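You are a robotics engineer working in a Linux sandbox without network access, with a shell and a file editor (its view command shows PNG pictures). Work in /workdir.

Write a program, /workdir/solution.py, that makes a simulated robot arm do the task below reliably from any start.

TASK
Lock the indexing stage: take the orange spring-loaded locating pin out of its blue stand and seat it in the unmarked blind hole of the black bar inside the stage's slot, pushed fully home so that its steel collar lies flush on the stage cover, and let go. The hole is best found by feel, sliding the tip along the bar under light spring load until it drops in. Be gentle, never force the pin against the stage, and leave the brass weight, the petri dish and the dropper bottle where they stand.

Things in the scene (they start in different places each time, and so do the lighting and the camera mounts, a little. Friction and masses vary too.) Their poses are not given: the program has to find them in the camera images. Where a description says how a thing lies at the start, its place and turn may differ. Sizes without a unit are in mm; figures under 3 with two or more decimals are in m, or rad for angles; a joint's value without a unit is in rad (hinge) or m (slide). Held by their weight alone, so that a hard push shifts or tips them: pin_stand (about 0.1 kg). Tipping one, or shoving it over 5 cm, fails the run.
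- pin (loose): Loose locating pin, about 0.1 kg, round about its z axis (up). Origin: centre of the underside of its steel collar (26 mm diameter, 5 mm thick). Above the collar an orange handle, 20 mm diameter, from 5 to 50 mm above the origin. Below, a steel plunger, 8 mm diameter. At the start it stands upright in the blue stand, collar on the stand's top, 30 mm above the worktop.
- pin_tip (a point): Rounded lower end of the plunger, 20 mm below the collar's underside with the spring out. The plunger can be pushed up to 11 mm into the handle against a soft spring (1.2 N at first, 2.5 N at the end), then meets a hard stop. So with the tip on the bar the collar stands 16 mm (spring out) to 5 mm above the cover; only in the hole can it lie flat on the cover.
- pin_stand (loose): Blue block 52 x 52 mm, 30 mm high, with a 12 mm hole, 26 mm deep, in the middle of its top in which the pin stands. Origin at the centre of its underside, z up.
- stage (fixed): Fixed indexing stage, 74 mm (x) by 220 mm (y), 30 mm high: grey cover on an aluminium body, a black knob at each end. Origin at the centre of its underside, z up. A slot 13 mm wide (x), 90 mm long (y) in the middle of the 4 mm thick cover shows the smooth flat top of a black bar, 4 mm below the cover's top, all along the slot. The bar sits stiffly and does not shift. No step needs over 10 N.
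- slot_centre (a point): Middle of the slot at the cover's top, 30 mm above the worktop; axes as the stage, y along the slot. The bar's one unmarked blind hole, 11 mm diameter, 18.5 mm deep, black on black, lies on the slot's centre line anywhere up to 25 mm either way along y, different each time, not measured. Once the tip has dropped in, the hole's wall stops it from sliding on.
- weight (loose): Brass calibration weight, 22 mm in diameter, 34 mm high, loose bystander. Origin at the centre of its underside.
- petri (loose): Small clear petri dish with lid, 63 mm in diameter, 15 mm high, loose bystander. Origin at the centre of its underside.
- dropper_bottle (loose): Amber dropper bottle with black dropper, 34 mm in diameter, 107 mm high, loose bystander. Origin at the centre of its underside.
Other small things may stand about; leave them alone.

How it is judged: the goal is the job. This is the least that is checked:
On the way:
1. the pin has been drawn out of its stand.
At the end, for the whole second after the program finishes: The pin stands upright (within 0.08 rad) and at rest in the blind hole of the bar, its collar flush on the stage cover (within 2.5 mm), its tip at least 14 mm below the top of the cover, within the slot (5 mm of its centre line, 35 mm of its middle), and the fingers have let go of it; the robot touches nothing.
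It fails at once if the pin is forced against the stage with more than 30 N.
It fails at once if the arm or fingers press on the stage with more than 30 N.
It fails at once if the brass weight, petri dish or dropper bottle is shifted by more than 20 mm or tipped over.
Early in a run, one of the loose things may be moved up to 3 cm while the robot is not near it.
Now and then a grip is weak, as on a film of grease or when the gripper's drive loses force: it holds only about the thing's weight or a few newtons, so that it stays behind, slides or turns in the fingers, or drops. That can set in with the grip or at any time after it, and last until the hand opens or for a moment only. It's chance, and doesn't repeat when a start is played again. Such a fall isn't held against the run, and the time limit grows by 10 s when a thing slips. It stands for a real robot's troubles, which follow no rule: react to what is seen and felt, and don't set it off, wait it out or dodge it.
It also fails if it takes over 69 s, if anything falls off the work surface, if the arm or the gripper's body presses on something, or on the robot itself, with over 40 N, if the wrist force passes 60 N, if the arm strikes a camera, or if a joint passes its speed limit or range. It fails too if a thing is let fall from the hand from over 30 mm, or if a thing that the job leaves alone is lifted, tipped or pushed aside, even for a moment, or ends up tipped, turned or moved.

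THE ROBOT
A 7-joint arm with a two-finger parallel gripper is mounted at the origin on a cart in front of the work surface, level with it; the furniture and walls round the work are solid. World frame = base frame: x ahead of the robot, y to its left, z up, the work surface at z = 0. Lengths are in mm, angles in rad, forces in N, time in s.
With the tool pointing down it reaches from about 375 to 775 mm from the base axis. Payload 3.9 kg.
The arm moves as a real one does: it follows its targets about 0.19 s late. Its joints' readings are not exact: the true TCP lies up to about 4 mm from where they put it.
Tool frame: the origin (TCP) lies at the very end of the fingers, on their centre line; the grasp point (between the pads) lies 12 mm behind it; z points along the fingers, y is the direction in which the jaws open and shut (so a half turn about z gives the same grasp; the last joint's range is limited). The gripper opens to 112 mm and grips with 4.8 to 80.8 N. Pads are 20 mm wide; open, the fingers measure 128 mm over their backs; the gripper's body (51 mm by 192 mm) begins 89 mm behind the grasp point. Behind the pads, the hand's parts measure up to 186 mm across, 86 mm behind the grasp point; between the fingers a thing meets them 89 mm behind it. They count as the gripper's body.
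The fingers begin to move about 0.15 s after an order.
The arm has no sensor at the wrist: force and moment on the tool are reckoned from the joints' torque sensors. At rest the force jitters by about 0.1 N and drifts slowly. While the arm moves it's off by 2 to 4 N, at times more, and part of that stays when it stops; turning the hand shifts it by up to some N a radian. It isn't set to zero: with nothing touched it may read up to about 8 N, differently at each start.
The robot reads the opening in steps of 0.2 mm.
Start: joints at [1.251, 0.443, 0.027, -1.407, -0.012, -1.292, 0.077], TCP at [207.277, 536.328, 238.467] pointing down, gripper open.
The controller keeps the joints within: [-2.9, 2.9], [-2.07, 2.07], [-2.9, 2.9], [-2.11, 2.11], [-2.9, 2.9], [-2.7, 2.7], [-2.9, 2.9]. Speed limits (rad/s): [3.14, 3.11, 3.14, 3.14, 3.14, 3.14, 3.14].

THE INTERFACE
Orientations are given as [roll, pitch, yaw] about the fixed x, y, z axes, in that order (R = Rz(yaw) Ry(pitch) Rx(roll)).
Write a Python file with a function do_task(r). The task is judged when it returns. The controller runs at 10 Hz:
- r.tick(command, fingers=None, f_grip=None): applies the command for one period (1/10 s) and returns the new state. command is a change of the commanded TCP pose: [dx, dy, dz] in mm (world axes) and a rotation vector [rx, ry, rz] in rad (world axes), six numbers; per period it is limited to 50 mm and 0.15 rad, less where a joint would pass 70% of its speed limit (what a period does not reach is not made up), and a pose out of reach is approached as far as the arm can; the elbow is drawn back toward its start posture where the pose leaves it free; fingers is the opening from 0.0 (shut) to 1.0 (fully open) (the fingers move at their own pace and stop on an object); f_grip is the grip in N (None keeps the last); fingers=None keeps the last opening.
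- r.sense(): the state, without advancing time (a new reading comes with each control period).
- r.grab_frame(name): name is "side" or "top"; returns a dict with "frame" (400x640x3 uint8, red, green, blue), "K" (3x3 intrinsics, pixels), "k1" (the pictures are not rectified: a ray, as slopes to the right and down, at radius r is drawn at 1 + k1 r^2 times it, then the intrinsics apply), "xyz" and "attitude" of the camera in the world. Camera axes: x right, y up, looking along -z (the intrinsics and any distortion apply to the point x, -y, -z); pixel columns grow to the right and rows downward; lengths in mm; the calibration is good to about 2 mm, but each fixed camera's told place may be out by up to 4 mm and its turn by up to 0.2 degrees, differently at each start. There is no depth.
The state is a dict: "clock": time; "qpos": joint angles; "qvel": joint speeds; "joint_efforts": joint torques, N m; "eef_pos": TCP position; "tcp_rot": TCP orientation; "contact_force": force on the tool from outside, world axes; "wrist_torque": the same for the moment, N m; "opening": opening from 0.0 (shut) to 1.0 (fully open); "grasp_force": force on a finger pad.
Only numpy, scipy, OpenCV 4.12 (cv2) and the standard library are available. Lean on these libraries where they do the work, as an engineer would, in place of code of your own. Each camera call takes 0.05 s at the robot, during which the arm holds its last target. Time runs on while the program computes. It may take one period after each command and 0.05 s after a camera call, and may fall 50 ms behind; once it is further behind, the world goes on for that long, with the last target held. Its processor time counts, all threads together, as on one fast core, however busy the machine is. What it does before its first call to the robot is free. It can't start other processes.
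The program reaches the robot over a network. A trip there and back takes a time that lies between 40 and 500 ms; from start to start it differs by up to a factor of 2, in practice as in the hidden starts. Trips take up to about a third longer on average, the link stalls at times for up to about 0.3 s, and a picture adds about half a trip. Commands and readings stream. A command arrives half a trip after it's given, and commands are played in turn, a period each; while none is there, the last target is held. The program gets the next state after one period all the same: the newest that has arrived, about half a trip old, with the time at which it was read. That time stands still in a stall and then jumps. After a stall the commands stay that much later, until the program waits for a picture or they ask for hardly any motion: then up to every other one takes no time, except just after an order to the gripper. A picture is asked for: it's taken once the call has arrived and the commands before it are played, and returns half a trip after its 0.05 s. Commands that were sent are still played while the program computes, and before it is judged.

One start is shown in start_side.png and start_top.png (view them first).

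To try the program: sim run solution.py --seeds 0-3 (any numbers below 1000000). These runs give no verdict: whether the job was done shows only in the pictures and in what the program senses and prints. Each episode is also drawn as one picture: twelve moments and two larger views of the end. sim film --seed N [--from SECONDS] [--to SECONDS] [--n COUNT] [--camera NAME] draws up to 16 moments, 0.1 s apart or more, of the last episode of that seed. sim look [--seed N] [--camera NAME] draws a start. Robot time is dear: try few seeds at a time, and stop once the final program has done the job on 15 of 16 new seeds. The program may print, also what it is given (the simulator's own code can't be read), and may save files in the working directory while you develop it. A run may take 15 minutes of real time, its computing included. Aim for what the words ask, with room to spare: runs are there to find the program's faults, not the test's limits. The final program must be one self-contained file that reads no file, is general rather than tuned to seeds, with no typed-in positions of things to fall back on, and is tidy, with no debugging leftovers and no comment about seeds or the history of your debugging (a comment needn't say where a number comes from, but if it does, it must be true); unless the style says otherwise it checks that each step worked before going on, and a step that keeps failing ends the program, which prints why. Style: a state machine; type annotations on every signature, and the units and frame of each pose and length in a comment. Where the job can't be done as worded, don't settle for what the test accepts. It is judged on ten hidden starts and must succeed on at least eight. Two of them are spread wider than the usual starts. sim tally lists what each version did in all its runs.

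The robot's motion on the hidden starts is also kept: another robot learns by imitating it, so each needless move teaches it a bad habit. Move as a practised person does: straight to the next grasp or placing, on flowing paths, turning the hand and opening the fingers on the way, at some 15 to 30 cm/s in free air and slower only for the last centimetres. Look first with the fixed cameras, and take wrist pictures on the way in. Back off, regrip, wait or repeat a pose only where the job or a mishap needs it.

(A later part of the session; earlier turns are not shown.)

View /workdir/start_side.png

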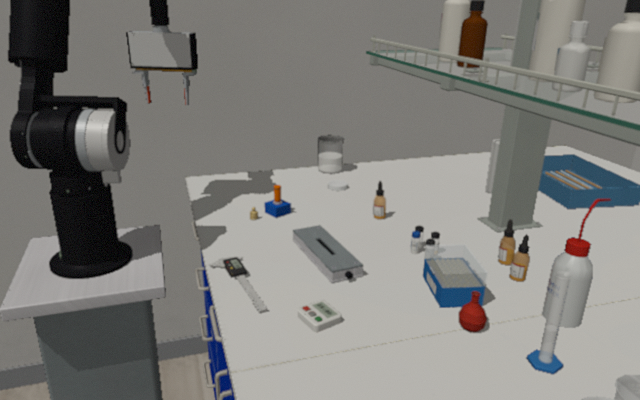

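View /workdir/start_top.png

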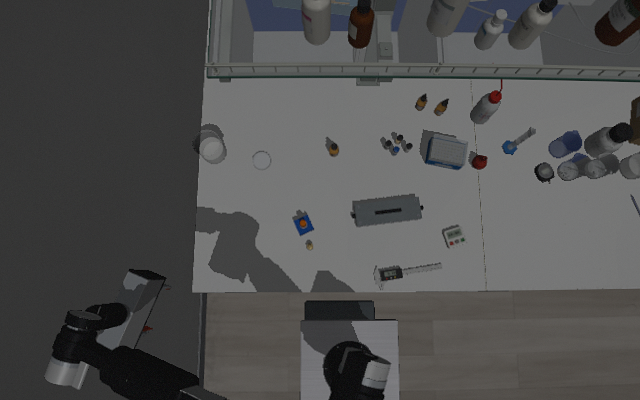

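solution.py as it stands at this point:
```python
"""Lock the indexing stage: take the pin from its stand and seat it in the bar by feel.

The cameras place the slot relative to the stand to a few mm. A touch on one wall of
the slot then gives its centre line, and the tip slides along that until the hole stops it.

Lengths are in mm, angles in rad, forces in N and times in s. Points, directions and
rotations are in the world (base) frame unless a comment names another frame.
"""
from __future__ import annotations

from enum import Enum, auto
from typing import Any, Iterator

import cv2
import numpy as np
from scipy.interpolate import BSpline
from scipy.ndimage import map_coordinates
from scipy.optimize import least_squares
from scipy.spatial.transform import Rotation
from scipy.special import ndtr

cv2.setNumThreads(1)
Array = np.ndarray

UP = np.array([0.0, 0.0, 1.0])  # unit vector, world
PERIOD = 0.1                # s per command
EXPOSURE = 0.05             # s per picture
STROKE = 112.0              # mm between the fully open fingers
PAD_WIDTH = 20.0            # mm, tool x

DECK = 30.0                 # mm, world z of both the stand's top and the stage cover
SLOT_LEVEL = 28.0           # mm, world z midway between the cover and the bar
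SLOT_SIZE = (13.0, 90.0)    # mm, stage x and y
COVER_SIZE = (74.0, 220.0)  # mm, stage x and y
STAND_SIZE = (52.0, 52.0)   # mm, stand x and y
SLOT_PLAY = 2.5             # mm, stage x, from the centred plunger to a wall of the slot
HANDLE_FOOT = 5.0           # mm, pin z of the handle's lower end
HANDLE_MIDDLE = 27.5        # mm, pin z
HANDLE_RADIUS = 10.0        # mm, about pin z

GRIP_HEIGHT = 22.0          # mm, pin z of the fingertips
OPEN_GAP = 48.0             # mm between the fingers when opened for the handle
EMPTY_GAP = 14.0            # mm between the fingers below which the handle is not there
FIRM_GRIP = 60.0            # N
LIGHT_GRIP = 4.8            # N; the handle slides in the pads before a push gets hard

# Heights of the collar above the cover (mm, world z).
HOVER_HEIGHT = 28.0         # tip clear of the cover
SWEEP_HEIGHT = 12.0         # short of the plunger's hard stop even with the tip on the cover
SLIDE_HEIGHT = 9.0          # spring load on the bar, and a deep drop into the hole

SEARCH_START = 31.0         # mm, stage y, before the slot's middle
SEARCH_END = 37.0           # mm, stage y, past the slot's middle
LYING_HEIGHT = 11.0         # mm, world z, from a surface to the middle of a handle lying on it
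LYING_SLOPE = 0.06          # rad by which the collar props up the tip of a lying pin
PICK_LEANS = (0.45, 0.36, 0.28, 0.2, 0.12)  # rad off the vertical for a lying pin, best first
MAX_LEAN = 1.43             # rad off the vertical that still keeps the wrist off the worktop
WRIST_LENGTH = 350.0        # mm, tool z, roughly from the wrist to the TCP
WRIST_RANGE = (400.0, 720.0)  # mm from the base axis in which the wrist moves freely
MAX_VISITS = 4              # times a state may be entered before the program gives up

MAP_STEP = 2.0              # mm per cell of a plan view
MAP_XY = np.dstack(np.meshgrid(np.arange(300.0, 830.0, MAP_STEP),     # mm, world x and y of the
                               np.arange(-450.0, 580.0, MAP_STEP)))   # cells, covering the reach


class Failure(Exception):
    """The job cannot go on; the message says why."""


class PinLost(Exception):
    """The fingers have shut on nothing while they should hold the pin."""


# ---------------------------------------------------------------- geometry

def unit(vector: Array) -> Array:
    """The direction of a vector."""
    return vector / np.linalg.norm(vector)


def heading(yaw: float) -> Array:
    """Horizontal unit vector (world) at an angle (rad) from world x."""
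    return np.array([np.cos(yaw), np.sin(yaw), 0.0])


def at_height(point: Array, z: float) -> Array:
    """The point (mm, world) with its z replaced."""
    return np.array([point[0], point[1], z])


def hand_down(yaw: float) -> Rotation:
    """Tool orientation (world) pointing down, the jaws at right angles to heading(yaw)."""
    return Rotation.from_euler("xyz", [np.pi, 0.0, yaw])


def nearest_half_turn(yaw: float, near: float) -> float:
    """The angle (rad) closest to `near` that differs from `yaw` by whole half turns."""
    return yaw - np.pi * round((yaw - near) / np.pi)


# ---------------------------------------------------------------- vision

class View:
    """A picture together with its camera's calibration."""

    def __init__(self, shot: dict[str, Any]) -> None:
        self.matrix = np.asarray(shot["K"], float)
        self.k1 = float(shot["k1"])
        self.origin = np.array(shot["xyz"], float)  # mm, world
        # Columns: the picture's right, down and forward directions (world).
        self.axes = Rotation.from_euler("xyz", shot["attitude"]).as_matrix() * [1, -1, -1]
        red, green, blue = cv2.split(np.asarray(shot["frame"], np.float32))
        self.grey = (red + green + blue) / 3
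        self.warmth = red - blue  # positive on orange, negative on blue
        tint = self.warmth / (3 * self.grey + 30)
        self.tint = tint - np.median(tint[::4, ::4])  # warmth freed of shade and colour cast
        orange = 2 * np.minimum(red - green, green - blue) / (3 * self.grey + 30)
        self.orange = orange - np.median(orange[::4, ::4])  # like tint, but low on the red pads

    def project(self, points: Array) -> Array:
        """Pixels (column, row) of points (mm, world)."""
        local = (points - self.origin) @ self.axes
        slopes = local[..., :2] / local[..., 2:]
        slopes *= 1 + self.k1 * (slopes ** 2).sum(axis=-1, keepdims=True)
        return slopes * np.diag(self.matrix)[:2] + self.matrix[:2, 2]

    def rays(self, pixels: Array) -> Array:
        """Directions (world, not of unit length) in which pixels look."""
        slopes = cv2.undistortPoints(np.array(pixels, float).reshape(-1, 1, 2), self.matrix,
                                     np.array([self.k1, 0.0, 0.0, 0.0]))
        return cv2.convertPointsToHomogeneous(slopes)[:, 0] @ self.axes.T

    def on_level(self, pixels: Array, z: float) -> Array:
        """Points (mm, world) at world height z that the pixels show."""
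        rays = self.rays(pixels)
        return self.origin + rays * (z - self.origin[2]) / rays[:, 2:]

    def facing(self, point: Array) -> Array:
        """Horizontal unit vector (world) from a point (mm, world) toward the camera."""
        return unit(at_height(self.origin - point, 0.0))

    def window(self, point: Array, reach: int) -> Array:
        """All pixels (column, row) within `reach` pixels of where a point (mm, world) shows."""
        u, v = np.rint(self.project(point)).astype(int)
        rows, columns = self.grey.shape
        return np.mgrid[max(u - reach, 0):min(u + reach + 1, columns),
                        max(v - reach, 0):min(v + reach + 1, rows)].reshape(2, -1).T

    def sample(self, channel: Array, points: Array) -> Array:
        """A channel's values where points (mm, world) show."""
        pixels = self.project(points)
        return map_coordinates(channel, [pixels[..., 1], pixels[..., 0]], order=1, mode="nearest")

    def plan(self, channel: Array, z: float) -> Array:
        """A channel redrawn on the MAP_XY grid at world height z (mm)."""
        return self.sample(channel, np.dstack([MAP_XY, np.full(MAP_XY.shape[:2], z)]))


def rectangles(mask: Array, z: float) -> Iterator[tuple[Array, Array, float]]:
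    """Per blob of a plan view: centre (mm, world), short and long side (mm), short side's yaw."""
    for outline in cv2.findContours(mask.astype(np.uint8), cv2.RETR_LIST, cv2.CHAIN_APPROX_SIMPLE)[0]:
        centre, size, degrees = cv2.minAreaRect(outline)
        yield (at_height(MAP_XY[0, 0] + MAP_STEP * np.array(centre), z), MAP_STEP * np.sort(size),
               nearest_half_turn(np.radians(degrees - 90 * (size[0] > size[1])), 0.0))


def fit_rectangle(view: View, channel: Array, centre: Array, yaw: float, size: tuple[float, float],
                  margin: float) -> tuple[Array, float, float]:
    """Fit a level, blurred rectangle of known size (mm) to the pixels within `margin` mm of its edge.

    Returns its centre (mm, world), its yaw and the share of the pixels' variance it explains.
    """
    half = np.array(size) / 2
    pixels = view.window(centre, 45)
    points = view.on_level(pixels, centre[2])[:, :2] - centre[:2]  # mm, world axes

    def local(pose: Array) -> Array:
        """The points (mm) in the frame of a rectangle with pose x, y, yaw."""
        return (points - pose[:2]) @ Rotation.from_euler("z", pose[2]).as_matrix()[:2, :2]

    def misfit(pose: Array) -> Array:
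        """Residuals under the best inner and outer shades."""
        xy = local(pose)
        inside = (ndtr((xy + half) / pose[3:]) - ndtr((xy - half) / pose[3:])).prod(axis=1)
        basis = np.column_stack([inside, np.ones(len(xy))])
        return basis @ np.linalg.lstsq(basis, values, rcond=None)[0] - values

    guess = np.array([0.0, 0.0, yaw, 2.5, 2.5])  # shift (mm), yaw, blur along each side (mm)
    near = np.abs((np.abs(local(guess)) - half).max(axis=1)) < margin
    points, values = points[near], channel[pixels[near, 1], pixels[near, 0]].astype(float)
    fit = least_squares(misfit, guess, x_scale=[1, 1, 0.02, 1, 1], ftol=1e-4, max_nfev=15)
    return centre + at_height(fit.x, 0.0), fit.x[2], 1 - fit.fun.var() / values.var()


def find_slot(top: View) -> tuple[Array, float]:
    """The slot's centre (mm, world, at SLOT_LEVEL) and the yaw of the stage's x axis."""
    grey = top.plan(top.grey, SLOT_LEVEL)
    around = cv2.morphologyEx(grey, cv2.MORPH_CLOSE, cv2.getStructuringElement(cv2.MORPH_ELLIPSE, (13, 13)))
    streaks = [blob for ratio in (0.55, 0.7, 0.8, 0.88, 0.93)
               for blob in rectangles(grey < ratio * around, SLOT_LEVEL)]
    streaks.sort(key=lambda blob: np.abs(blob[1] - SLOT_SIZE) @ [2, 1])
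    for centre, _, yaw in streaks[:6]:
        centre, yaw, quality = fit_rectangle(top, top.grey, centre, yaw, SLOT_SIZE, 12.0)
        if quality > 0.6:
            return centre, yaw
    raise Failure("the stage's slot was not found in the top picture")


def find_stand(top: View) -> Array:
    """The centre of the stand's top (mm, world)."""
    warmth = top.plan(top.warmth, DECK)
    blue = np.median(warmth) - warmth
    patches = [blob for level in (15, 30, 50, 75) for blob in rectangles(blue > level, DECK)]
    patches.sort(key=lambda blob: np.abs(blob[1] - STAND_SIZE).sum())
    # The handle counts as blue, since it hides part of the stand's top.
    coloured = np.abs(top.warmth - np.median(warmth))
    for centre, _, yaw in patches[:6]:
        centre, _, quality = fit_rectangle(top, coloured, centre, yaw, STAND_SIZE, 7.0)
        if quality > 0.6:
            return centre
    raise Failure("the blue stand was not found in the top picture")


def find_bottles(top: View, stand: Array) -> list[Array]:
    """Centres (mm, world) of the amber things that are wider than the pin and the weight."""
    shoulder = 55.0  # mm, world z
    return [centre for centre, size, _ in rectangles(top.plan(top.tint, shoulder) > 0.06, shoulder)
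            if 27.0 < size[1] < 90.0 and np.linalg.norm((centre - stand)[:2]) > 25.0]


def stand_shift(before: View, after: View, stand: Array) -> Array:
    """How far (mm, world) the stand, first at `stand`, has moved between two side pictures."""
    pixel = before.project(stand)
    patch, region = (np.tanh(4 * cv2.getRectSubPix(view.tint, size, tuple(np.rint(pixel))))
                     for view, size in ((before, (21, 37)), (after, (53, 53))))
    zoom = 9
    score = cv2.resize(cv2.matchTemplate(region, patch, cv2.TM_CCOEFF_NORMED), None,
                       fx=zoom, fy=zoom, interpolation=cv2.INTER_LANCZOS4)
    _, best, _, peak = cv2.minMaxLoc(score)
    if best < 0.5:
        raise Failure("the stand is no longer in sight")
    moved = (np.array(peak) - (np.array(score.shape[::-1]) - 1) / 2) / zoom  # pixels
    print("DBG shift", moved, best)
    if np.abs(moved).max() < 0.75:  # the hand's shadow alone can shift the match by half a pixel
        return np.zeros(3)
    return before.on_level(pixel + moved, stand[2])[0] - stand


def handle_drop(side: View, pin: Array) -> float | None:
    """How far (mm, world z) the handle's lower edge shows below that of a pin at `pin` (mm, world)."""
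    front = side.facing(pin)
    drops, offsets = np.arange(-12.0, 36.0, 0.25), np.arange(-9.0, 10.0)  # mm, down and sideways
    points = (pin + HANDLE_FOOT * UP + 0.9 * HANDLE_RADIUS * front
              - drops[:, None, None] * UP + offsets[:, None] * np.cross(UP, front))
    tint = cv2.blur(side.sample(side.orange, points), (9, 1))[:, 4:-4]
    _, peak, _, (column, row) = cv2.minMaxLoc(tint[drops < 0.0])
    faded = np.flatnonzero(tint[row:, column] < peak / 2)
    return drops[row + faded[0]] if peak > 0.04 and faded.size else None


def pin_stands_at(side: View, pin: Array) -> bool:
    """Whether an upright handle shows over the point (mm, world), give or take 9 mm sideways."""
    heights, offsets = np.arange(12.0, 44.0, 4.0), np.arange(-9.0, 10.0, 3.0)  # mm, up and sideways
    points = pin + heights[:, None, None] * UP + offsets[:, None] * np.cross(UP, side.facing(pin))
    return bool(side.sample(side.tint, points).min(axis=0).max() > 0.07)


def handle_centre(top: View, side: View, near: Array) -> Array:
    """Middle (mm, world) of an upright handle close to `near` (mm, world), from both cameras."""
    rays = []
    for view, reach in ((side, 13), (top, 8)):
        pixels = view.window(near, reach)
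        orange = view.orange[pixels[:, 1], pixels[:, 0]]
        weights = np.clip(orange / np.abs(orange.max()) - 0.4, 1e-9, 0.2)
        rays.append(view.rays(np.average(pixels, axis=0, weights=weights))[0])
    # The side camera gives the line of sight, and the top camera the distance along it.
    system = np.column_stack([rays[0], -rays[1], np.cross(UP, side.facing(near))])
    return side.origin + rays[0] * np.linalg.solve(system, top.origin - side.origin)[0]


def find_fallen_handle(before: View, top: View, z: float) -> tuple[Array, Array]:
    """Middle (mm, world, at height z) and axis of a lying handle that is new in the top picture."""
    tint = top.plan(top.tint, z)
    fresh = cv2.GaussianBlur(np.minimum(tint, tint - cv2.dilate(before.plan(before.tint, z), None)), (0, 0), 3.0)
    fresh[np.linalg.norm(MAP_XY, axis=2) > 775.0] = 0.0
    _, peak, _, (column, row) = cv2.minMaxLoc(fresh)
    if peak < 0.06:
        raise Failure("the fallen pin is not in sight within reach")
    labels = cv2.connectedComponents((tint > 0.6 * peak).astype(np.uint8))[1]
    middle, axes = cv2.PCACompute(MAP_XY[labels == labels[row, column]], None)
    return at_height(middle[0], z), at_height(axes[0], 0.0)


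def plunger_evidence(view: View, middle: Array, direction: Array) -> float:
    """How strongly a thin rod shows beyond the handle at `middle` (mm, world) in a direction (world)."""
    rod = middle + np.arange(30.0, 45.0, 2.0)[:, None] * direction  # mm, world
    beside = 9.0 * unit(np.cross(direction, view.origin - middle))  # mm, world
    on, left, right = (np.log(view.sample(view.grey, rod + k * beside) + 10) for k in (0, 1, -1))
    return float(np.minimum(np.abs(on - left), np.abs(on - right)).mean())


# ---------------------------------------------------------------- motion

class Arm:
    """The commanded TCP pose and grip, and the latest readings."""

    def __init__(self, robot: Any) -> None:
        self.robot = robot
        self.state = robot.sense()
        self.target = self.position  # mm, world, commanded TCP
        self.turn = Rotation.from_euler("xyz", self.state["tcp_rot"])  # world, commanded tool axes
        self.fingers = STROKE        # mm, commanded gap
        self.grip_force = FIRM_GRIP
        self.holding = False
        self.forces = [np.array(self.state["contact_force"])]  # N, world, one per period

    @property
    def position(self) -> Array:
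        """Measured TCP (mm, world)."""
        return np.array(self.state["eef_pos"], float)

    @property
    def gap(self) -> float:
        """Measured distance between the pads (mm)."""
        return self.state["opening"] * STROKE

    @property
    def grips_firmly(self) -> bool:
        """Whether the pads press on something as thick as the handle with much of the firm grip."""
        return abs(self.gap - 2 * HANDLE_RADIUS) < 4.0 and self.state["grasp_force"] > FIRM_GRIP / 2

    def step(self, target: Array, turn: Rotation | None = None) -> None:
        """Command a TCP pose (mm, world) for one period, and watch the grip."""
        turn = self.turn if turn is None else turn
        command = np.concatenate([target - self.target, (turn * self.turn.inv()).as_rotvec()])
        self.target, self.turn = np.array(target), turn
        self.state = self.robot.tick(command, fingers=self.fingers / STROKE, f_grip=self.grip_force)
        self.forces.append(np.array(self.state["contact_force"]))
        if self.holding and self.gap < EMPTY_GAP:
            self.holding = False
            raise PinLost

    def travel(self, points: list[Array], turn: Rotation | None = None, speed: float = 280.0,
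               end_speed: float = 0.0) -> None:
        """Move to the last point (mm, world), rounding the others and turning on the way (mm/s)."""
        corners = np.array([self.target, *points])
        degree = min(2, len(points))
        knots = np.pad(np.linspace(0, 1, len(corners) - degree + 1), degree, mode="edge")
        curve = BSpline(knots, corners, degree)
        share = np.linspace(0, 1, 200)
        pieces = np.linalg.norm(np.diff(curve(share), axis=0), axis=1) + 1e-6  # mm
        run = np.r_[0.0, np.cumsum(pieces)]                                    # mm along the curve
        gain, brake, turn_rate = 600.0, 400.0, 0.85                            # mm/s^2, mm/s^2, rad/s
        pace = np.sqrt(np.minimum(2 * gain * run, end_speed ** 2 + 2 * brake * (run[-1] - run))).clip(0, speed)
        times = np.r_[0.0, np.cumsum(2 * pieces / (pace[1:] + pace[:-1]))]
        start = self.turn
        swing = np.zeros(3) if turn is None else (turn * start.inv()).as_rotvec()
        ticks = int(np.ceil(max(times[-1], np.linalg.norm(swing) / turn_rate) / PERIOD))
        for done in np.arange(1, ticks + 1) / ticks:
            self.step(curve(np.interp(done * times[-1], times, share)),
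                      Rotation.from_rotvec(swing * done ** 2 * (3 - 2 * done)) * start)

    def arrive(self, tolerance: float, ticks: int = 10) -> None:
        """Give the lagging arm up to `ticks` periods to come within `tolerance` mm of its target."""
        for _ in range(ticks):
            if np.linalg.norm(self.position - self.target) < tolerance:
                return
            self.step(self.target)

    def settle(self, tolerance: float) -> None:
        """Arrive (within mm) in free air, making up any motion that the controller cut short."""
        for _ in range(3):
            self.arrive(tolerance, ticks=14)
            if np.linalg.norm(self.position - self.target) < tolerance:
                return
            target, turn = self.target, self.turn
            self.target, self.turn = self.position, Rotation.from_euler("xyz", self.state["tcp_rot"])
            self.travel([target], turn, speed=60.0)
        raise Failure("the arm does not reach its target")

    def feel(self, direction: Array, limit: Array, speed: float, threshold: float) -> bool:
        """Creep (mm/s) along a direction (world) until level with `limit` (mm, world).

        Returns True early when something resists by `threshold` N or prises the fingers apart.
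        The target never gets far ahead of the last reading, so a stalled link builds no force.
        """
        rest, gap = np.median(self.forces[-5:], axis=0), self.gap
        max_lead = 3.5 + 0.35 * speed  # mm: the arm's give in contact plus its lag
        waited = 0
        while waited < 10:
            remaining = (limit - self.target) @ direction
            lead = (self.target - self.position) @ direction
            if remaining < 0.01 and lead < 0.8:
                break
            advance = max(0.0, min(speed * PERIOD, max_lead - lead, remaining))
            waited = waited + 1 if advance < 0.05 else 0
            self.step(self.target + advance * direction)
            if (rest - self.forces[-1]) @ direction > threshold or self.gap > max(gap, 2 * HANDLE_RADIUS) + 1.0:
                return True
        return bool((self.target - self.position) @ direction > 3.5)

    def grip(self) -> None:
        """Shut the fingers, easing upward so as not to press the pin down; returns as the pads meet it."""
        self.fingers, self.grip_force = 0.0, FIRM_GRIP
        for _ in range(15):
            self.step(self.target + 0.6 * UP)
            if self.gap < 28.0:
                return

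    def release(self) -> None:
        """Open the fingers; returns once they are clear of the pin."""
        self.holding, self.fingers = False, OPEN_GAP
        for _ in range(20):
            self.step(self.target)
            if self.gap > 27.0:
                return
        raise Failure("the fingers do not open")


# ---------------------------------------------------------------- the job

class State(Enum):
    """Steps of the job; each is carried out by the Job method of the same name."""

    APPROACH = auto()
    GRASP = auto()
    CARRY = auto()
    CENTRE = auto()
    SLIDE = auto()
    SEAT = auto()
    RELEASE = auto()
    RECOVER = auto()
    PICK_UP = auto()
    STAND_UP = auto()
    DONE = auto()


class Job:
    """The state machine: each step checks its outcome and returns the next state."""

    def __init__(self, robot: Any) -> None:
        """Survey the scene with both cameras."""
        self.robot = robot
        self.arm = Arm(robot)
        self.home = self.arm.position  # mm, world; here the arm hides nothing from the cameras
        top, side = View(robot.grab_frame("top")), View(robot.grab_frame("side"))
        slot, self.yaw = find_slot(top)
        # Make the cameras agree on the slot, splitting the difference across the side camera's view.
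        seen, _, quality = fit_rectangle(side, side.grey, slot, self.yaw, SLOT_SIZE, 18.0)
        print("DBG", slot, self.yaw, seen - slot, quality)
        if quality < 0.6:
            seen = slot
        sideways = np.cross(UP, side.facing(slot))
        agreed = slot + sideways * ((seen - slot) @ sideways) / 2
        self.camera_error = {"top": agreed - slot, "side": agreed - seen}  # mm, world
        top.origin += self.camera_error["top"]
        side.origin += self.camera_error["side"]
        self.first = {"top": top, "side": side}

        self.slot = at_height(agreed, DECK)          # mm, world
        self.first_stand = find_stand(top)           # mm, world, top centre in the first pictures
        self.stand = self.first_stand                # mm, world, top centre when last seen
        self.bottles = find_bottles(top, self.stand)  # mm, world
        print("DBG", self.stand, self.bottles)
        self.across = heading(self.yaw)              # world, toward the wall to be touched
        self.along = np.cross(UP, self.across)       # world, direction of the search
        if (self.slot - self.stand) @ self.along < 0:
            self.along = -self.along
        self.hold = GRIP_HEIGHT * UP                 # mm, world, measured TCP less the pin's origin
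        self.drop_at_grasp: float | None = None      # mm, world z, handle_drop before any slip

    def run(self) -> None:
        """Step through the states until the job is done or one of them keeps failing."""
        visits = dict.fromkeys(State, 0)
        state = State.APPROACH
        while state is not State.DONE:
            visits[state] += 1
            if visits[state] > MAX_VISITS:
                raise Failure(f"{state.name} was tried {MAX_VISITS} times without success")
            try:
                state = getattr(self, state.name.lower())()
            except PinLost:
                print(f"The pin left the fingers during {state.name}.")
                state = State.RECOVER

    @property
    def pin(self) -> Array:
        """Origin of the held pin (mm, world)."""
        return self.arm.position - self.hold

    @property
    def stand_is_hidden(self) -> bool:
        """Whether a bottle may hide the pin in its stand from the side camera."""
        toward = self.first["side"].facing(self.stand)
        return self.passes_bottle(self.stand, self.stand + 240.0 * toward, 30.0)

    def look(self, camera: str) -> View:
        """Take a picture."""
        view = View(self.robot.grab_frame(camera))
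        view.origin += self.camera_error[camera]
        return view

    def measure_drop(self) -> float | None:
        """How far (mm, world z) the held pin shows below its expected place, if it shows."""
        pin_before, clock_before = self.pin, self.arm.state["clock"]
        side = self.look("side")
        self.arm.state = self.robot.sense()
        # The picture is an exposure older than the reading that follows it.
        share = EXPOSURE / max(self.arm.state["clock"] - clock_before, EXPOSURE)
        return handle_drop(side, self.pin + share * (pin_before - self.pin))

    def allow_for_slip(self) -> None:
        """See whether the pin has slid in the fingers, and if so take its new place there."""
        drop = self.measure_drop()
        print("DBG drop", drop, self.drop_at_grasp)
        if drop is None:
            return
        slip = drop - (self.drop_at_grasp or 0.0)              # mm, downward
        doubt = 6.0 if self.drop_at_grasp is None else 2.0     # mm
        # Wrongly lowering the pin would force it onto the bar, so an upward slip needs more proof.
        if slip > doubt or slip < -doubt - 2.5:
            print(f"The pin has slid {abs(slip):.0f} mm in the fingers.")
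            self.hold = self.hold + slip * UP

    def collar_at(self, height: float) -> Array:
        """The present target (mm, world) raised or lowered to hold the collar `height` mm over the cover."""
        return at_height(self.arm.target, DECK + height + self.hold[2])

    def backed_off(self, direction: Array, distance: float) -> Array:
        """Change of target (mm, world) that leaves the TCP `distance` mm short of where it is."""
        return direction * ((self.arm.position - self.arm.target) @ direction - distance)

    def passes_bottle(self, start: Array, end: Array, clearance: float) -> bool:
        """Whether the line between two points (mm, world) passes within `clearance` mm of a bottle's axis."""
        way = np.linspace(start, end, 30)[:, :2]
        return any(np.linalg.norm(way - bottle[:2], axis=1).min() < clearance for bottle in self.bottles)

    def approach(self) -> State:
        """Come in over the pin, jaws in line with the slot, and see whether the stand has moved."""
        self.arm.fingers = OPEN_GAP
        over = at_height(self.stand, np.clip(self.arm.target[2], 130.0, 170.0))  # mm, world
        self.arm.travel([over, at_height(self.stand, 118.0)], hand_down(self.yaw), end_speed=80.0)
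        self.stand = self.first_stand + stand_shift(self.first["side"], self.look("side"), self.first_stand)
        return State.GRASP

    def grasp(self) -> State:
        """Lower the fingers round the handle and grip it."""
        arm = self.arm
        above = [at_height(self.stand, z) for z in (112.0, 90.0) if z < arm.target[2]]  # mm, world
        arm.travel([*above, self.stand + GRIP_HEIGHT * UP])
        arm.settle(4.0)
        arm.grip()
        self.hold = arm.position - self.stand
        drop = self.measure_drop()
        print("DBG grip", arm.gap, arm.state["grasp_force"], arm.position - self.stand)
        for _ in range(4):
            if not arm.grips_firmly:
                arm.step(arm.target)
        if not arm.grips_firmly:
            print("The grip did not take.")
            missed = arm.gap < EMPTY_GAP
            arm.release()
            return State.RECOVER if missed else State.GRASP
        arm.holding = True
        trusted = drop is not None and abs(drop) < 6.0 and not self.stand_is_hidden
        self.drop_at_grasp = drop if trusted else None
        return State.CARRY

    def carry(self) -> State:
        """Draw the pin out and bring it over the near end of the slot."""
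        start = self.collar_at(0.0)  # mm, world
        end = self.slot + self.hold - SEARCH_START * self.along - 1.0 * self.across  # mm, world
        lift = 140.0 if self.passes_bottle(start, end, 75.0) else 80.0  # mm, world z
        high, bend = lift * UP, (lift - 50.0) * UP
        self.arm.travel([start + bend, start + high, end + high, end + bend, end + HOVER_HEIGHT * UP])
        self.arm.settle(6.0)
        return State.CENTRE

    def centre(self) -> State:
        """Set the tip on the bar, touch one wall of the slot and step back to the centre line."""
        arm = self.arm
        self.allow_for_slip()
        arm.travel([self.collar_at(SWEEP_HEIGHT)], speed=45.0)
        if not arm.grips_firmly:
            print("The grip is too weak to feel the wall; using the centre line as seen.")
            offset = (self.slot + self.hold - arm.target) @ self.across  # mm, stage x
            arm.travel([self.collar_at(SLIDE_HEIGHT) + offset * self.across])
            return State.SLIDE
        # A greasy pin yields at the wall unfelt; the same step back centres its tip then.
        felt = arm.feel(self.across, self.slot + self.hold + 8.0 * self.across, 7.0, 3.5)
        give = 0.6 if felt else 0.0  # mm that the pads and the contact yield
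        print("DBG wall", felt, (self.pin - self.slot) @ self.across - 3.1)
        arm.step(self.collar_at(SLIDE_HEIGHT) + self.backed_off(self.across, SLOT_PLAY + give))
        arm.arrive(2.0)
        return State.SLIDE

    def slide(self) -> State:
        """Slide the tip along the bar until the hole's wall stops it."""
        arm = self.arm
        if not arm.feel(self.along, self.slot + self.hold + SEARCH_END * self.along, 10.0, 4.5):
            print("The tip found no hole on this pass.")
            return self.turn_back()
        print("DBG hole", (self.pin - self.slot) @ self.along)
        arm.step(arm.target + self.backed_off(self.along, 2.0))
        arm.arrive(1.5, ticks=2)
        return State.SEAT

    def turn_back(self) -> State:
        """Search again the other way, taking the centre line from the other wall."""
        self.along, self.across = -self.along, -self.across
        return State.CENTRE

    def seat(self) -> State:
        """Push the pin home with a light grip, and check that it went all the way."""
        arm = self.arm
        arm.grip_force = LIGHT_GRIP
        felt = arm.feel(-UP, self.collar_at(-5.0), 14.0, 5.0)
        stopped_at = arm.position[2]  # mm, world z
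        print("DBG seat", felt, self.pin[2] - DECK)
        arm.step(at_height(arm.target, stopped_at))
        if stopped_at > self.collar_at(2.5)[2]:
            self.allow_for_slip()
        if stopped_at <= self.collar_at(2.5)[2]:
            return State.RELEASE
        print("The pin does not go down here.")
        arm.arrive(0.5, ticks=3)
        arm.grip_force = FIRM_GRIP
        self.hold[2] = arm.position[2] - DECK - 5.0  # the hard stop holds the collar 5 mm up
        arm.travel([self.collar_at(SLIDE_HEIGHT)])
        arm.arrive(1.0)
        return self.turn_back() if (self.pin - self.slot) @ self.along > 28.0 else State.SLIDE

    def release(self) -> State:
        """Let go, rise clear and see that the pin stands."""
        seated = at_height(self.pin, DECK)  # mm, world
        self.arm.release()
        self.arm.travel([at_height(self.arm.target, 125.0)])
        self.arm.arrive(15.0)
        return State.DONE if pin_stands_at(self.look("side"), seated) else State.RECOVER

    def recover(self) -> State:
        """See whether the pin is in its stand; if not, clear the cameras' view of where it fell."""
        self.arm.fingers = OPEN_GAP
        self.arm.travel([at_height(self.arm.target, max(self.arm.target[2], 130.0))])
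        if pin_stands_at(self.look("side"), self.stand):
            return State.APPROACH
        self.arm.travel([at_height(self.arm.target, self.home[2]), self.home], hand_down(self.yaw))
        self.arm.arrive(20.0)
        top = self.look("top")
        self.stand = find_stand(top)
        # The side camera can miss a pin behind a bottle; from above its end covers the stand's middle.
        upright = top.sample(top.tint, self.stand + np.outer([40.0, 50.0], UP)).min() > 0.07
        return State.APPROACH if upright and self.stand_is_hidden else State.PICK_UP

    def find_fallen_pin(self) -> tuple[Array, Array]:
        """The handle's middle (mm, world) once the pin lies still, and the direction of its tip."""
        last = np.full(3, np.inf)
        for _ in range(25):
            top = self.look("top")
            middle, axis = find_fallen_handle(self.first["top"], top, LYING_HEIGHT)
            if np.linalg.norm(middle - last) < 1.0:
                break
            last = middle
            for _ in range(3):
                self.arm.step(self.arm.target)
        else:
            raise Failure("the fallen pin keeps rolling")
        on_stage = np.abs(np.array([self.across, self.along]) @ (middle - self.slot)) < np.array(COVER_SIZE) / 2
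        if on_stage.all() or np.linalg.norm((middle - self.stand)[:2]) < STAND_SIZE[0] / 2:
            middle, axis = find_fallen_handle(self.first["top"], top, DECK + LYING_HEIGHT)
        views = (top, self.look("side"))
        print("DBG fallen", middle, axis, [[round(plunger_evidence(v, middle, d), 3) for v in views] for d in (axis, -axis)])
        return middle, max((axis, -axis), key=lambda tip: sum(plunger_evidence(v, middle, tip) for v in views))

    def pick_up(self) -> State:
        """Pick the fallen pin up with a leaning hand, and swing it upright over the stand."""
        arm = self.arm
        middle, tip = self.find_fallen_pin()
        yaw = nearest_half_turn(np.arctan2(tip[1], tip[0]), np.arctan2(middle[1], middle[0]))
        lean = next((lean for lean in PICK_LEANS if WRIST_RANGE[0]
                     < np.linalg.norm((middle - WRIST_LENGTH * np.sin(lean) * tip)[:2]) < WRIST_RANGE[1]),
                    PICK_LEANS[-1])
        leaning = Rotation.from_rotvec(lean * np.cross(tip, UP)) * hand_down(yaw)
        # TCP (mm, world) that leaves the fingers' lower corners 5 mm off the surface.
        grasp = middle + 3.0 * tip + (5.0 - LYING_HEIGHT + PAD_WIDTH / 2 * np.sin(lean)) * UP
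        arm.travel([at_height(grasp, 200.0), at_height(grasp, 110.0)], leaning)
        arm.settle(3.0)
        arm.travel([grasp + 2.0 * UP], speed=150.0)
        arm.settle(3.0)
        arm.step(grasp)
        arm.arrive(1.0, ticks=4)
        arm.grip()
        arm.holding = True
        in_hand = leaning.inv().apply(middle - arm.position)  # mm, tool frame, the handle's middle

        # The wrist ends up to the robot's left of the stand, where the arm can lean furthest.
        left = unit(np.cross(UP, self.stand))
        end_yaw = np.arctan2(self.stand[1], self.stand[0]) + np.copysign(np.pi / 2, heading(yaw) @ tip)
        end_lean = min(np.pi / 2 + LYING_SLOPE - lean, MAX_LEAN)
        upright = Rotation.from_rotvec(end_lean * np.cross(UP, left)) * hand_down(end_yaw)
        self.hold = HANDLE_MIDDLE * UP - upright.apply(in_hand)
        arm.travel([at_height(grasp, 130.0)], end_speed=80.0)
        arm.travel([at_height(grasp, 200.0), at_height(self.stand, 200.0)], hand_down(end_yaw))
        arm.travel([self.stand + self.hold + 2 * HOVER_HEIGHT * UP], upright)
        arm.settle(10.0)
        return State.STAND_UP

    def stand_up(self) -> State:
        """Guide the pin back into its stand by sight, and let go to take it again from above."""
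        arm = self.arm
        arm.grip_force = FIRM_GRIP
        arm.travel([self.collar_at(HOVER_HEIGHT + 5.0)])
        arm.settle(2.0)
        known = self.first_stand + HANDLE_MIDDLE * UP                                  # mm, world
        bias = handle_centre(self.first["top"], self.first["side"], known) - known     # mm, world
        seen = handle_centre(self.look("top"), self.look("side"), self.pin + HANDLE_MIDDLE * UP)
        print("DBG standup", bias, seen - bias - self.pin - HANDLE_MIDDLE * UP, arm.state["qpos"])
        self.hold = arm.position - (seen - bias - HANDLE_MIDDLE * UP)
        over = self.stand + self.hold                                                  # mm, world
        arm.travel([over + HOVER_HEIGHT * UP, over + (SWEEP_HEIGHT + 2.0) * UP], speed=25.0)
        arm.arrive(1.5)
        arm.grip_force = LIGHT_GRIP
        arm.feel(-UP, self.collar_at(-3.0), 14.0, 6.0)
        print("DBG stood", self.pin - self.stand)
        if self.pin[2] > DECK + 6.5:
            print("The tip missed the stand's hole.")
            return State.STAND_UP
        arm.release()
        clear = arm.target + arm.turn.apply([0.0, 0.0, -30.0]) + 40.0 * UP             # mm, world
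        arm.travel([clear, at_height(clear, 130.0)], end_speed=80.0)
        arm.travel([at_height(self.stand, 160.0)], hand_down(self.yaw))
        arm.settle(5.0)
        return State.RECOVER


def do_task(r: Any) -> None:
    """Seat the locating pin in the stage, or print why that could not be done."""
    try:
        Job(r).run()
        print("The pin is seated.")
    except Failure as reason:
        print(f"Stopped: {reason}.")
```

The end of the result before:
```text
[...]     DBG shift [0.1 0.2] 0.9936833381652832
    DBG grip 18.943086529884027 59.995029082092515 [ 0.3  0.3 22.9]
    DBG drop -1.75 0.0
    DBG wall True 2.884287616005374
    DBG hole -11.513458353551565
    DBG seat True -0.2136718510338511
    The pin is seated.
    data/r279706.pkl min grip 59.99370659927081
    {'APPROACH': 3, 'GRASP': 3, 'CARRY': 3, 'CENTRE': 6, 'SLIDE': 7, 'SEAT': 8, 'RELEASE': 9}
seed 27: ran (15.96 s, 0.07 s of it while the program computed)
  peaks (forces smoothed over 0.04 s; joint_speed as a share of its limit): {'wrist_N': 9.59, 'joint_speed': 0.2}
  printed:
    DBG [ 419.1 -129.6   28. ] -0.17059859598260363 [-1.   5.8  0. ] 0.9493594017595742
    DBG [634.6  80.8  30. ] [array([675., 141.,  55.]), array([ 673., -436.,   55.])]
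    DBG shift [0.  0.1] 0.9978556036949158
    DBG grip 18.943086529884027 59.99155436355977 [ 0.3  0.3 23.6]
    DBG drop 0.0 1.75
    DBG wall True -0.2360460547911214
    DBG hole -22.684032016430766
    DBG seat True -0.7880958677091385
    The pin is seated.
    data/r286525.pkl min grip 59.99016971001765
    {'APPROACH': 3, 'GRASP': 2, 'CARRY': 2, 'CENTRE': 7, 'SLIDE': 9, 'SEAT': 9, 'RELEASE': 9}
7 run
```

```bash
cd /workdir; cat > ed.py <<'E'
import re
s=open("solution.py").read()
def rep(a,b):
    global s
    assert s.count(a)==1,(s.count(a),a); s=s.replace(a,b)
s=re.sub(r' *print\("DBG.*\n','',s)
rep("8.0 * self.across, 7.0","8.7 * self.across, 7.0")
rep("0.6 if felt else 0.0","0.9 if felt else 0.5")
rep(".max() > 0.07)",".max() > 0.045)")
rep("felt = arm.feel(-UP","arm.feel(-UP")
rep('''    middle, axes = cv2.PCACompute(MAP_XY[labels == labels[row, column]], None)
''','''    middle, axes, variances = cv2.PCACompute2(MAP_XY[labels == labels[row, column]], None)
    length = np.sqrt(12 * variances[0, 0])  # mm
    if not 34.0 < length < 75.0:
        raise Failure("the pin is neither seen standing in place nor lying clear on its side")
''')
rep('''    tint = cv2.blur(side.sample(side.orange, points), (9, 1))[:, 4:-4]
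    _, peak, _, (column, row) = cv2.minMaxLoc(tint[drops < 0.0])
    faded = np.flatnonzero(tint[row''','''    orange = cv2.blur(side.sample(side.orange, points), (9, 1))[:, 4:-4]
    _, peak, _, (column, row) = cv2.minMaxLoc(orange[drops < 0.0])
    faded = np.flatnonzero(orange[row''')
rep('''        self.stand = self.first_stand + stand_shift(self.first["side"], self.look("side"), self.first_stand)
''','''        shift = stand_shift(self.first["side"], self.look("side"), self.first_stand)  # mm, world
        if shift.any():
            print(f"The stand has moved by {np.linalg.norm(shift):.0f} mm.")
        self.stand = self.first_stand + shift
''')
rep('''        agreed = slot + sideways * ((seen - slot) @ sideways) / 2
''','''        agreed = slot + sideways * ((seen - slot) @ sideways) / 2          # mm, world
''')
rep("(lift - 50.0) * UP\n","(lift - 50.0) * UP                      # mm, world\n")
rep('''        self.hold = arm.position - self.stand
''','''        self.hold = arm.position - self.stand  # mm, world
''')
open("solution.py","w").write(s)
E
python3 ed.py; sed -n '/^class Job/,$p' solution.py; awk 'length>115' solution.py; sim run solution.py --seeds 100-107
```

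```text
class Job:
    """The state machine: each step checks its outcome and returns the next state."""

    def __init__(self, robot: Any) -> None:
        """Survey the scene with both cameras."""
        self.robot = robot
        self.arm = Arm(robot)
        self.home = self.arm.position  # mm, world; here the arm hides nothing from the cameras
        top, side = View(robot.grab_frame("top")), View(robot.grab_frame("side"))
        slot, self.yaw = find_slot(top)
        # Make the cameras agree on the slot, splitting the difference across the side camera's view.
        seen, _, quality = fit_rectangle(side, side.grey, slot, self.yaw, SLOT_SIZE, 18.0)
        if quality < 0.6:
            seen = slot
        sideways = np.cross(UP, side.facing(slot))
        agreed = slot + sideways * ((seen - slot) @ sideways) / 2          # mm, world
        self.camera_error = {"top": agreed - slot, "side": agreed - seen}  # mm, world
        top.origin += self.camera_error["top"]
        side.origin += self.camera_error["side"]
        self.first = {"top": top, "side": side}

        self.slot = at_height(agreed, DECK)          # mm, world
        self.first_stand = find_stand(top)           # mm, world, top centre in the first pictures
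        self.stand = self.first_stand                # mm, world, top centre when last seen
        self.bottles = find_bottles(top, self.stand)  # mm, world
        self.across = heading(self.yaw)              # world, toward the wall to be touched
        self.along = np.cross(UP, self.across)       # world, direction of the search
        if (self.slot - self.stand) @ self.along < 0:
            self.along = -self.along
        self.hold = GRIP_HEIGHT * UP                 # mm, world, measured TCP less the pin's origin
        self.drop_at_grasp: float | None = None      # mm, world z, handle_drop before any slip

    def run(self) -> None:
        """Step through the states until the job is done or one of them keeps failing."""
        visits = dict.fromkeys(State, 0)
        state = State.APPROACH
        while state is not State.DONE:
            visits[state] += 1
            if visits[state] > MAX_VISITS:
                raise Failure(f"{state.name} was tried {MAX_VISITS} times without success")
            try:
                state = getattr(self, state.name.lower())()
            except PinLost:
                print(f"The pin left the fingers during {state.name}.")
                state = State.RECOVER

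    @property
    def pin(self) -> Array:
        """Origin of the held pin (mm, world)."""
        return self.arm.position - self.hold

    @property
    def stand_is_hidden(self) -> bool:
        """Whether a bottle may hide the pin in its stand from the side camera."""
        toward = self.first["side"].facing(self.stand)
        return self.passes_bottle(self.stand, self.stand + 240.0 * toward, 30.0)

    def look(self, camera: str) -> View:
        """Take a picture."""
        view = View(self.robot.grab_frame(camera))
        view.origin += self.camera_error[camera]
        return view

    def measure_drop(self) -> float | None:
        """How far (mm, world z) the held pin shows below its expected place, if it shows."""
        pin_before, clock_before = self.pin, self.arm.state["clock"]
        side = self.look("side")
        self.arm.state = self.robot.sense()
        # The picture is an exposure older than the reading that follows it.
        share = EXPOSURE / max(self.arm.state["clock"] - clock_before, EXPOSURE)
        return handle_drop(side, self.pin + share * (pin_before - self.pin))

    def allow_for_slip(self) -> None:
        """See whether the pin has slid in the fingers, and if so take its new place there."""
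        drop = self.measure_drop()
        if drop is None:
            return
        slip = drop - (self.drop_at_grasp or 0.0)              # mm, downward
        doubt = 6.0 if self.drop_at_grasp is None else 2.0     # mm
        # Wrongly lowering the pin would force it onto the bar, so an upward slip needs more proof.
        if slip > doubt or slip < -doubt - 2.5:
            print(f"The pin has slid {abs(slip):.0f} mm in the fingers.")
            self.hold = self.hold + slip * UP

    def collar_at(self, height: float) -> Array:
        """The present target (mm, world) raised or lowered to hold the collar `height` mm over the cover."""
        return at_height(self.arm.target, DECK + height + self.hold[2])

    def backed_off(self, direction: Array, distance: float) -> Array:
        """Change of target (mm, world) that leaves the TCP `distance` mm short of where it is."""
        return direction * ((self.arm.position - self.arm.target) @ direction - distance)

    def passes_bottle(self, start: Array, end: Array, clearance: float) -> bool:
        """Whether the line between two points (mm, world) passes within `clearance` mm of a bottle's axis."""
        way = np.linspace(start, end, 30)[:, :2]
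        return any(np.linalg.norm(way - bottle[:2], axis=1).min() < clearance for bottle in self.bottles)

    def approach(self) -> State:
        """Come in over the pin, jaws in line with the slot, and see whether the stand has moved."""
        self.arm.fingers = OPEN_GAP
        over = at_height(self.stand, np.clip(self.arm.target[2], 130.0, 170.0))  # mm, world
        self.arm.travel([over, at_height(self.stand, 118.0)], hand_down(self.yaw), end_speed=80.0)
        shift = stand_shift(self.first["side"], self.look("side"), self.first_stand)  # mm, world
        if shift.any():
            print(f"The stand has moved by {np.linalg.norm(shift):.0f} mm.")
        self.stand = self.first_stand + shift
        return State.GRASP

    def grasp(self) -> State:
        """Lower the fingers round the handle and grip it."""
        arm = self.arm
        above = [at_height(self.stand, z) for z in (112.0, 90.0) if z < arm.target[2]]  # mm, world
        arm.travel([*above, self.stand + GRIP_HEIGHT * UP])
        arm.settle(4.0)
        arm.grip()
        self.hold = arm.position - self.stand  # mm, world
        drop = self.measure_drop()
        for _ in range(4):
            if not arm.grips_firmly:
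                arm.step(arm.target)
        if not arm.grips_firmly:
            print("The grip did not take.")
            missed = arm.gap < EMPTY_GAP
            arm.release()
            return State.RECOVER if missed else State.GRASP
        arm.holding = True
        trusted = drop is not None and abs(drop) < 6.0 and not self.stand_is_hidden
        self.drop_at_grasp = drop if trusted else None
        return State.CARRY

    def carry(self) -> State:
        """Draw the pin out and bring it over the near end of the slot."""
        start = self.collar_at(0.0)  # mm, world
        end = self.slot + self.hold - SEARCH_START * self.along - 1.0 * self.across  # mm, world
        lift = 140.0 if self.passes_bottle(start, end, 75.0) else 80.0  # mm, world z
        high, bend = lift * UP, (lift - 50.0) * UP                      # mm, world
        self.arm.travel([start + bend, start + high, end + high, end + bend, end + HOVER_HEIGHT * UP])
        self.arm.settle(6.0)
        return State.CENTRE

    def centre(self) -> State:
        """Set the tip on the bar, touch one wall of the slot and step back to the centre line."""
        arm = self.arm
        self.allow_for_slip()
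        arm.travel([self.collar_at(SWEEP_HEIGHT)], speed=45.0)
        if not arm.grips_firmly:
            print("The grip is too weak to feel the wall; using the centre line as seen.")
            offset = (self.slot + self.hold - arm.target) @ self.across  # mm, stage x
            arm.travel([self.collar_at(SLIDE_HEIGHT) + offset * self.across])
            return State.SLIDE
        # A greasy pin yields at the wall unfelt; the same step back centres its tip then.
        felt = arm.feel(self.across, self.slot + self.hold + 8.7 * self.across, 7.0, 3.5)
        give = 0.9 if felt else 0.5  # mm that the pads and the contact yield
        arm.step(self.collar_at(SLIDE_HEIGHT) + self.backed_off(self.across, SLOT_PLAY + give))
        arm.arrive(2.0)
        return State.SLIDE

    def slide(self) -> State:
        """Slide the tip along the bar until the hole's wall stops it."""
        arm = self.arm
        if not arm.feel(self.along, self.slot + self.hold + SEARCH_END * self.along, 10.0, 4.5):
            print("The tip found no hole on this pass.")
            return self.turn_back()
        arm.step(arm.target + self.backed_off(self.along, 2.0))
        arm.arrive(1.5, ticks=2)
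        return State.SEAT

    def turn_back(self) -> State:
        """Search again the other way, taking the centre line from the other wall."""
        self.along, self.across = -self.along, -self.across
        return State.CENTRE

    def seat(self) -> State:
        """Push the pin home with a light grip, and check that it went all the way."""
        arm = self.arm
        arm.grip_force = LIGHT_GRIP
        arm.feel(-UP, self.collar_at(-5.0), 14.0, 5.0)
        stopped_at = arm.position[2]  # mm, world z
        arm.step(at_height(arm.target, stopped_at))
        if stopped_at > self.collar_at(2.5)[2]:
            self.allow_for_slip()
        if stopped_at <= self.collar_at(2.5)[2]:
            return State.RELEASE
        print("The pin does not go down here.")
        arm.arrive(0.5, ticks=3)
        arm.grip_force = FIRM_GRIP
        self.hold[2] = arm.position[2] - DECK - 5.0  # the hard stop holds the collar 5 mm up
        arm.travel([self.collar_at(SLIDE_HEIGHT)])
        arm.arrive(1.0)
        return self.turn_back() if (self.pin - self.slot) @ self.along > 28.0 else State.SLIDE

    def release(self) -> State:
        """Let go, rise clear and see that the pin stands."""
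        seated = at_height(self.pin, DECK)  # mm, world
        self.arm.release()
        self.arm.travel([at_height(self.arm.target, 125.0)])
        self.arm.arrive(15.0)
        return State.DONE if pin_stands_at(self.look("side"), seated) else State.RECOVER

    def recover(self) -> State:
        """See whether the pin is in its stand; if not, clear the cameras' view of where it fell."""
        self.arm.fingers = OPEN_GAP
        self.arm.travel([at_height(self.arm.target, max(self.arm.target[2], 130.0))])
        if pin_stands_at(self.look("side"), self.stand):
            return State.APPROACH
        self.arm.travel([at_height(self.arm.target, self.home[2]), self.home], hand_down(self.yaw))
        self.arm.arrive(20.0)
        top = self.look("top")
        self.stand = find_stand(top)
        # The side camera can miss a pin behind a bottle; from above its end covers the stand's middle.
        upright = top.sample(top.tint, self.stand + np.outer([40.0, 50.0], UP)).min() > 0.07
        return State.APPROACH if upright and self.stand_is_hidden else State.PICK_UP

    def find_fallen_pin(self) -> tuple[Array, Array]:
        """The handle's middle (mm, world) once the pin lies still, and the direction of its tip."""
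        last = np.full(3, np.inf)
        for _ in range(25):
            top = self.look("top")
            middle, axis = find_fallen_handle(self.first["top"], top, LYING_HEIGHT)
            if np.linalg.norm(middle - last) < 1.0:
                break
            last = middle
            for _ in range(3):
                self.arm.step(self.arm.target)
        else:
            raise Failure("the fallen pin keeps rolling")
        on_stage = np.abs(np.array([self.across, self.along]) @ (middle - self.slot)) < np.array(COVER_SIZE) / 2
        if on_stage.all() or np.linalg.norm((middle - self.stand)[:2]) < STAND_SIZE[0] / 2:
            middle, axis = find_fallen_handle(self.first["top"], top, DECK + LYING_HEIGHT)
        views = (top, self.look("side"))
        return middle, max((axis, -axis), key=lambda tip: sum(plunger_evidence(v, middle, tip) for v in views))

    def pick_up(self) -> State:
        """Pick the fallen pin up with a leaning hand, and swing it upright over the stand."""
        arm = self.arm
        middle, tip = self.find_fallen_pin()
        yaw = nearest_half_turn(np.arctan2(tip[1], tip[0]), np.arctan2(middle[1], middle[0]))
        lean = next((lean for lean in PICK_LEANS if WRIST_RANGE[0]
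                     < np.linalg.norm((middle - WRIST_LENGTH * np.sin(lean) * tip)[:2]) < WRIST_RANGE[1]),
                    PICK_LEANS[-1])
        leaning = Rotation.from_rotvec(lean * np.cross(tip, UP)) * hand_down(yaw)
        # TCP (mm, world) that leaves the fingers' lower corners 5 mm off the surface.
        grasp = middle + 3.0 * tip + (5.0 - LYING_HEIGHT + PAD_WIDTH / 2 * np.sin(lean)) * UP
        arm.travel([at_height(grasp, 200.0), at_height(grasp, 110.0)], leaning)
        arm.settle(3.0)
        arm.travel([grasp + 2.0 * UP], speed=150.0)
        arm.settle(3.0)
        arm.step(grasp)
        arm.arrive(1.0, ticks=4)
        arm.grip()
        arm.holding = True
        in_hand = leaning.inv().apply(middle - arm.position)  # mm, tool frame, the handle's middle

        # The wrist ends up to the robot's left of the stand, where the arm can lean furthest.
        left = unit(np.cross(UP, self.stand))
        end_yaw = np.arctan2(self.stand[1], self.stand[0]) + np.copysign(np.pi / 2, heading(yaw) @ tip)
        end_lean = min(np.pi / 2 + LYING_SLOPE - lean, MAX_LEAN)
        upright = Rotation.from_rotvec(end_lean * np.cross(UP, left)) * hand_down(end_yaw)
        self.hold = HANDLE_MIDDLE * UP - upright.apply(in_hand)
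        arm.travel([at_height(grasp, 130.0)], end_speed=80.0)
        arm.travel([at_height(grasp, 200.0), at_height(self.stand, 200.0)], hand_down(end_yaw))
        arm.travel([self.stand + self.hold + 2 * HOVER_HEIGHT * UP], upright)
        arm.settle(10.0)
        return State.STAND_UP

    def stand_up(self) -> State:
        """Guide the pin back into its stand by sight, and let go to take it again from above."""
        arm = self.arm
        arm.grip_force = FIRM_GRIP
        arm.travel([self.collar_at(HOVER_HEIGHT + 5.0)])
        arm.settle(2.0)
        known = self.first_stand + HANDLE_MIDDLE * UP                                  # mm, world
        bias = handle_centre(self.first["top"], self.first["side"], known) - known     # mm, world
        seen = handle_centre(self.look("top"), self.look("side"), self.pin + HANDLE_MIDDLE * UP)
        self.hold = arm.position - (seen - bias - HANDLE_MIDDLE * UP)
        over = self.stand + self.hold                                                  # mm, world
        arm.travel([over + HOVER_HEIGHT * UP, over + (SWEEP_HEIGHT + 2.0) * UP], speed=25.0)
        arm.arrive(1.5)
        arm.grip_force = LIGHT_GRIP
        arm.feel(-UP, self.collar_at(-3.0), 14.0, 6.0)
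        if self.pin[2] > DECK + 6.5:
            print("The tip missed the stand's hole.")
            return State.STAND_UP
        arm.release()
        clear = arm.target + arm.turn.apply([0.0, 0.0, -30.0]) + 40.0 * UP             # mm, world
        arm.travel([clear, at_height(clear, 130.0)], end_speed=80.0)
        arm.travel([at_height(self.stand, 160.0)], hand_down(self.yaw))
        arm.settle(5.0)
        return State.RECOVER


def do_task(r: Any) -> None:
    """Seat the locating pin in the stage, or print why that could not be done."""
    try:
        Job(r).run()
        print("The pin is seated.")
    except Failure as reason:
        print(f"Stopped: {reason}.")
seed 100: ran (13.5 s)
  peaks (forces smoothed over 0.04 s; joint_speed as a share of its limit): {'wrist_N': 10.92, 'joint_speed': 0.2}
  printed:
    The pin is seated.
seed 101: ran (18.57 s)
  peaks (forces smoothed over 0.04 s; joint_speed as a share of its limit): {'wrist_N': 12.78, 'joint_speed': 0.15}
  printed:
    The pin is seated.
seed 102: ran (16.37 s)
  peaks (forces smoothed over 0.04 s; joint_speed as a share of its limit): {'wrist_N': 9.6, 'joint_speed': 0.2}
  printed:
    The pin is seated.
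seed 103: ran (15.77 s)
  peaks (forces smoothed over 0.04 s; joint_speed as a share of its limit): {'wrist_N': 9.57, 'joint_speed': 0.24}
  printed:
    The pin is seated.
seed 104: ran (17.72 s)
  peaks (forces smoothed over 0.04 s; joint_speed as a share of its limit): {'wrist_N': 9.45, 'joint_speed': 0.2}
  printed:
    The pin is seated.
seed 105: ran (18.35 s)
  peaks (forces smoothed over 0.04 s; joint_speed as a share of its limit): {'wrist_N': 13.01, 'joint_speed': 0.16}
  printed:
    The pin is seated.
seed 106: ran (14.52 s)
  peaks (forces smoothed over 0.04 s; joint_speed as a share of its limit): {'wrist_N': 9.23, 'joint_speed': 0.21}
  printed:
    The pin is seated.
seed 107: ran (17.62 s)
  peaks (forces smoothed over 0.04 s; joint_speed as a share of its limit): {'wrist_N': 10.07, 'joint_speed': 0.2}
  printed:
    The pin is seated.
seed 100 drawn, picture: /workdir/pics/film_43_100.png
seed 101 drawn, picture: /workdir/pics/film_43_101.png
seed 102 drawn, picture: /workdir/pics/film_43_102.png
seed 103 drawn, picture: /workdir/pics/film_43_103.png
seed 104 drawn, picture: /workdir/pics/film_43_104.png
seed 105 drawn, picture: /workdir/pics/film_43_105.png
seed 106 drawn, picture: /workdir/pics/film_43_106.png
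seed 107 drawn, picture: /workdir/pics/film_43_107.png
8 run
```

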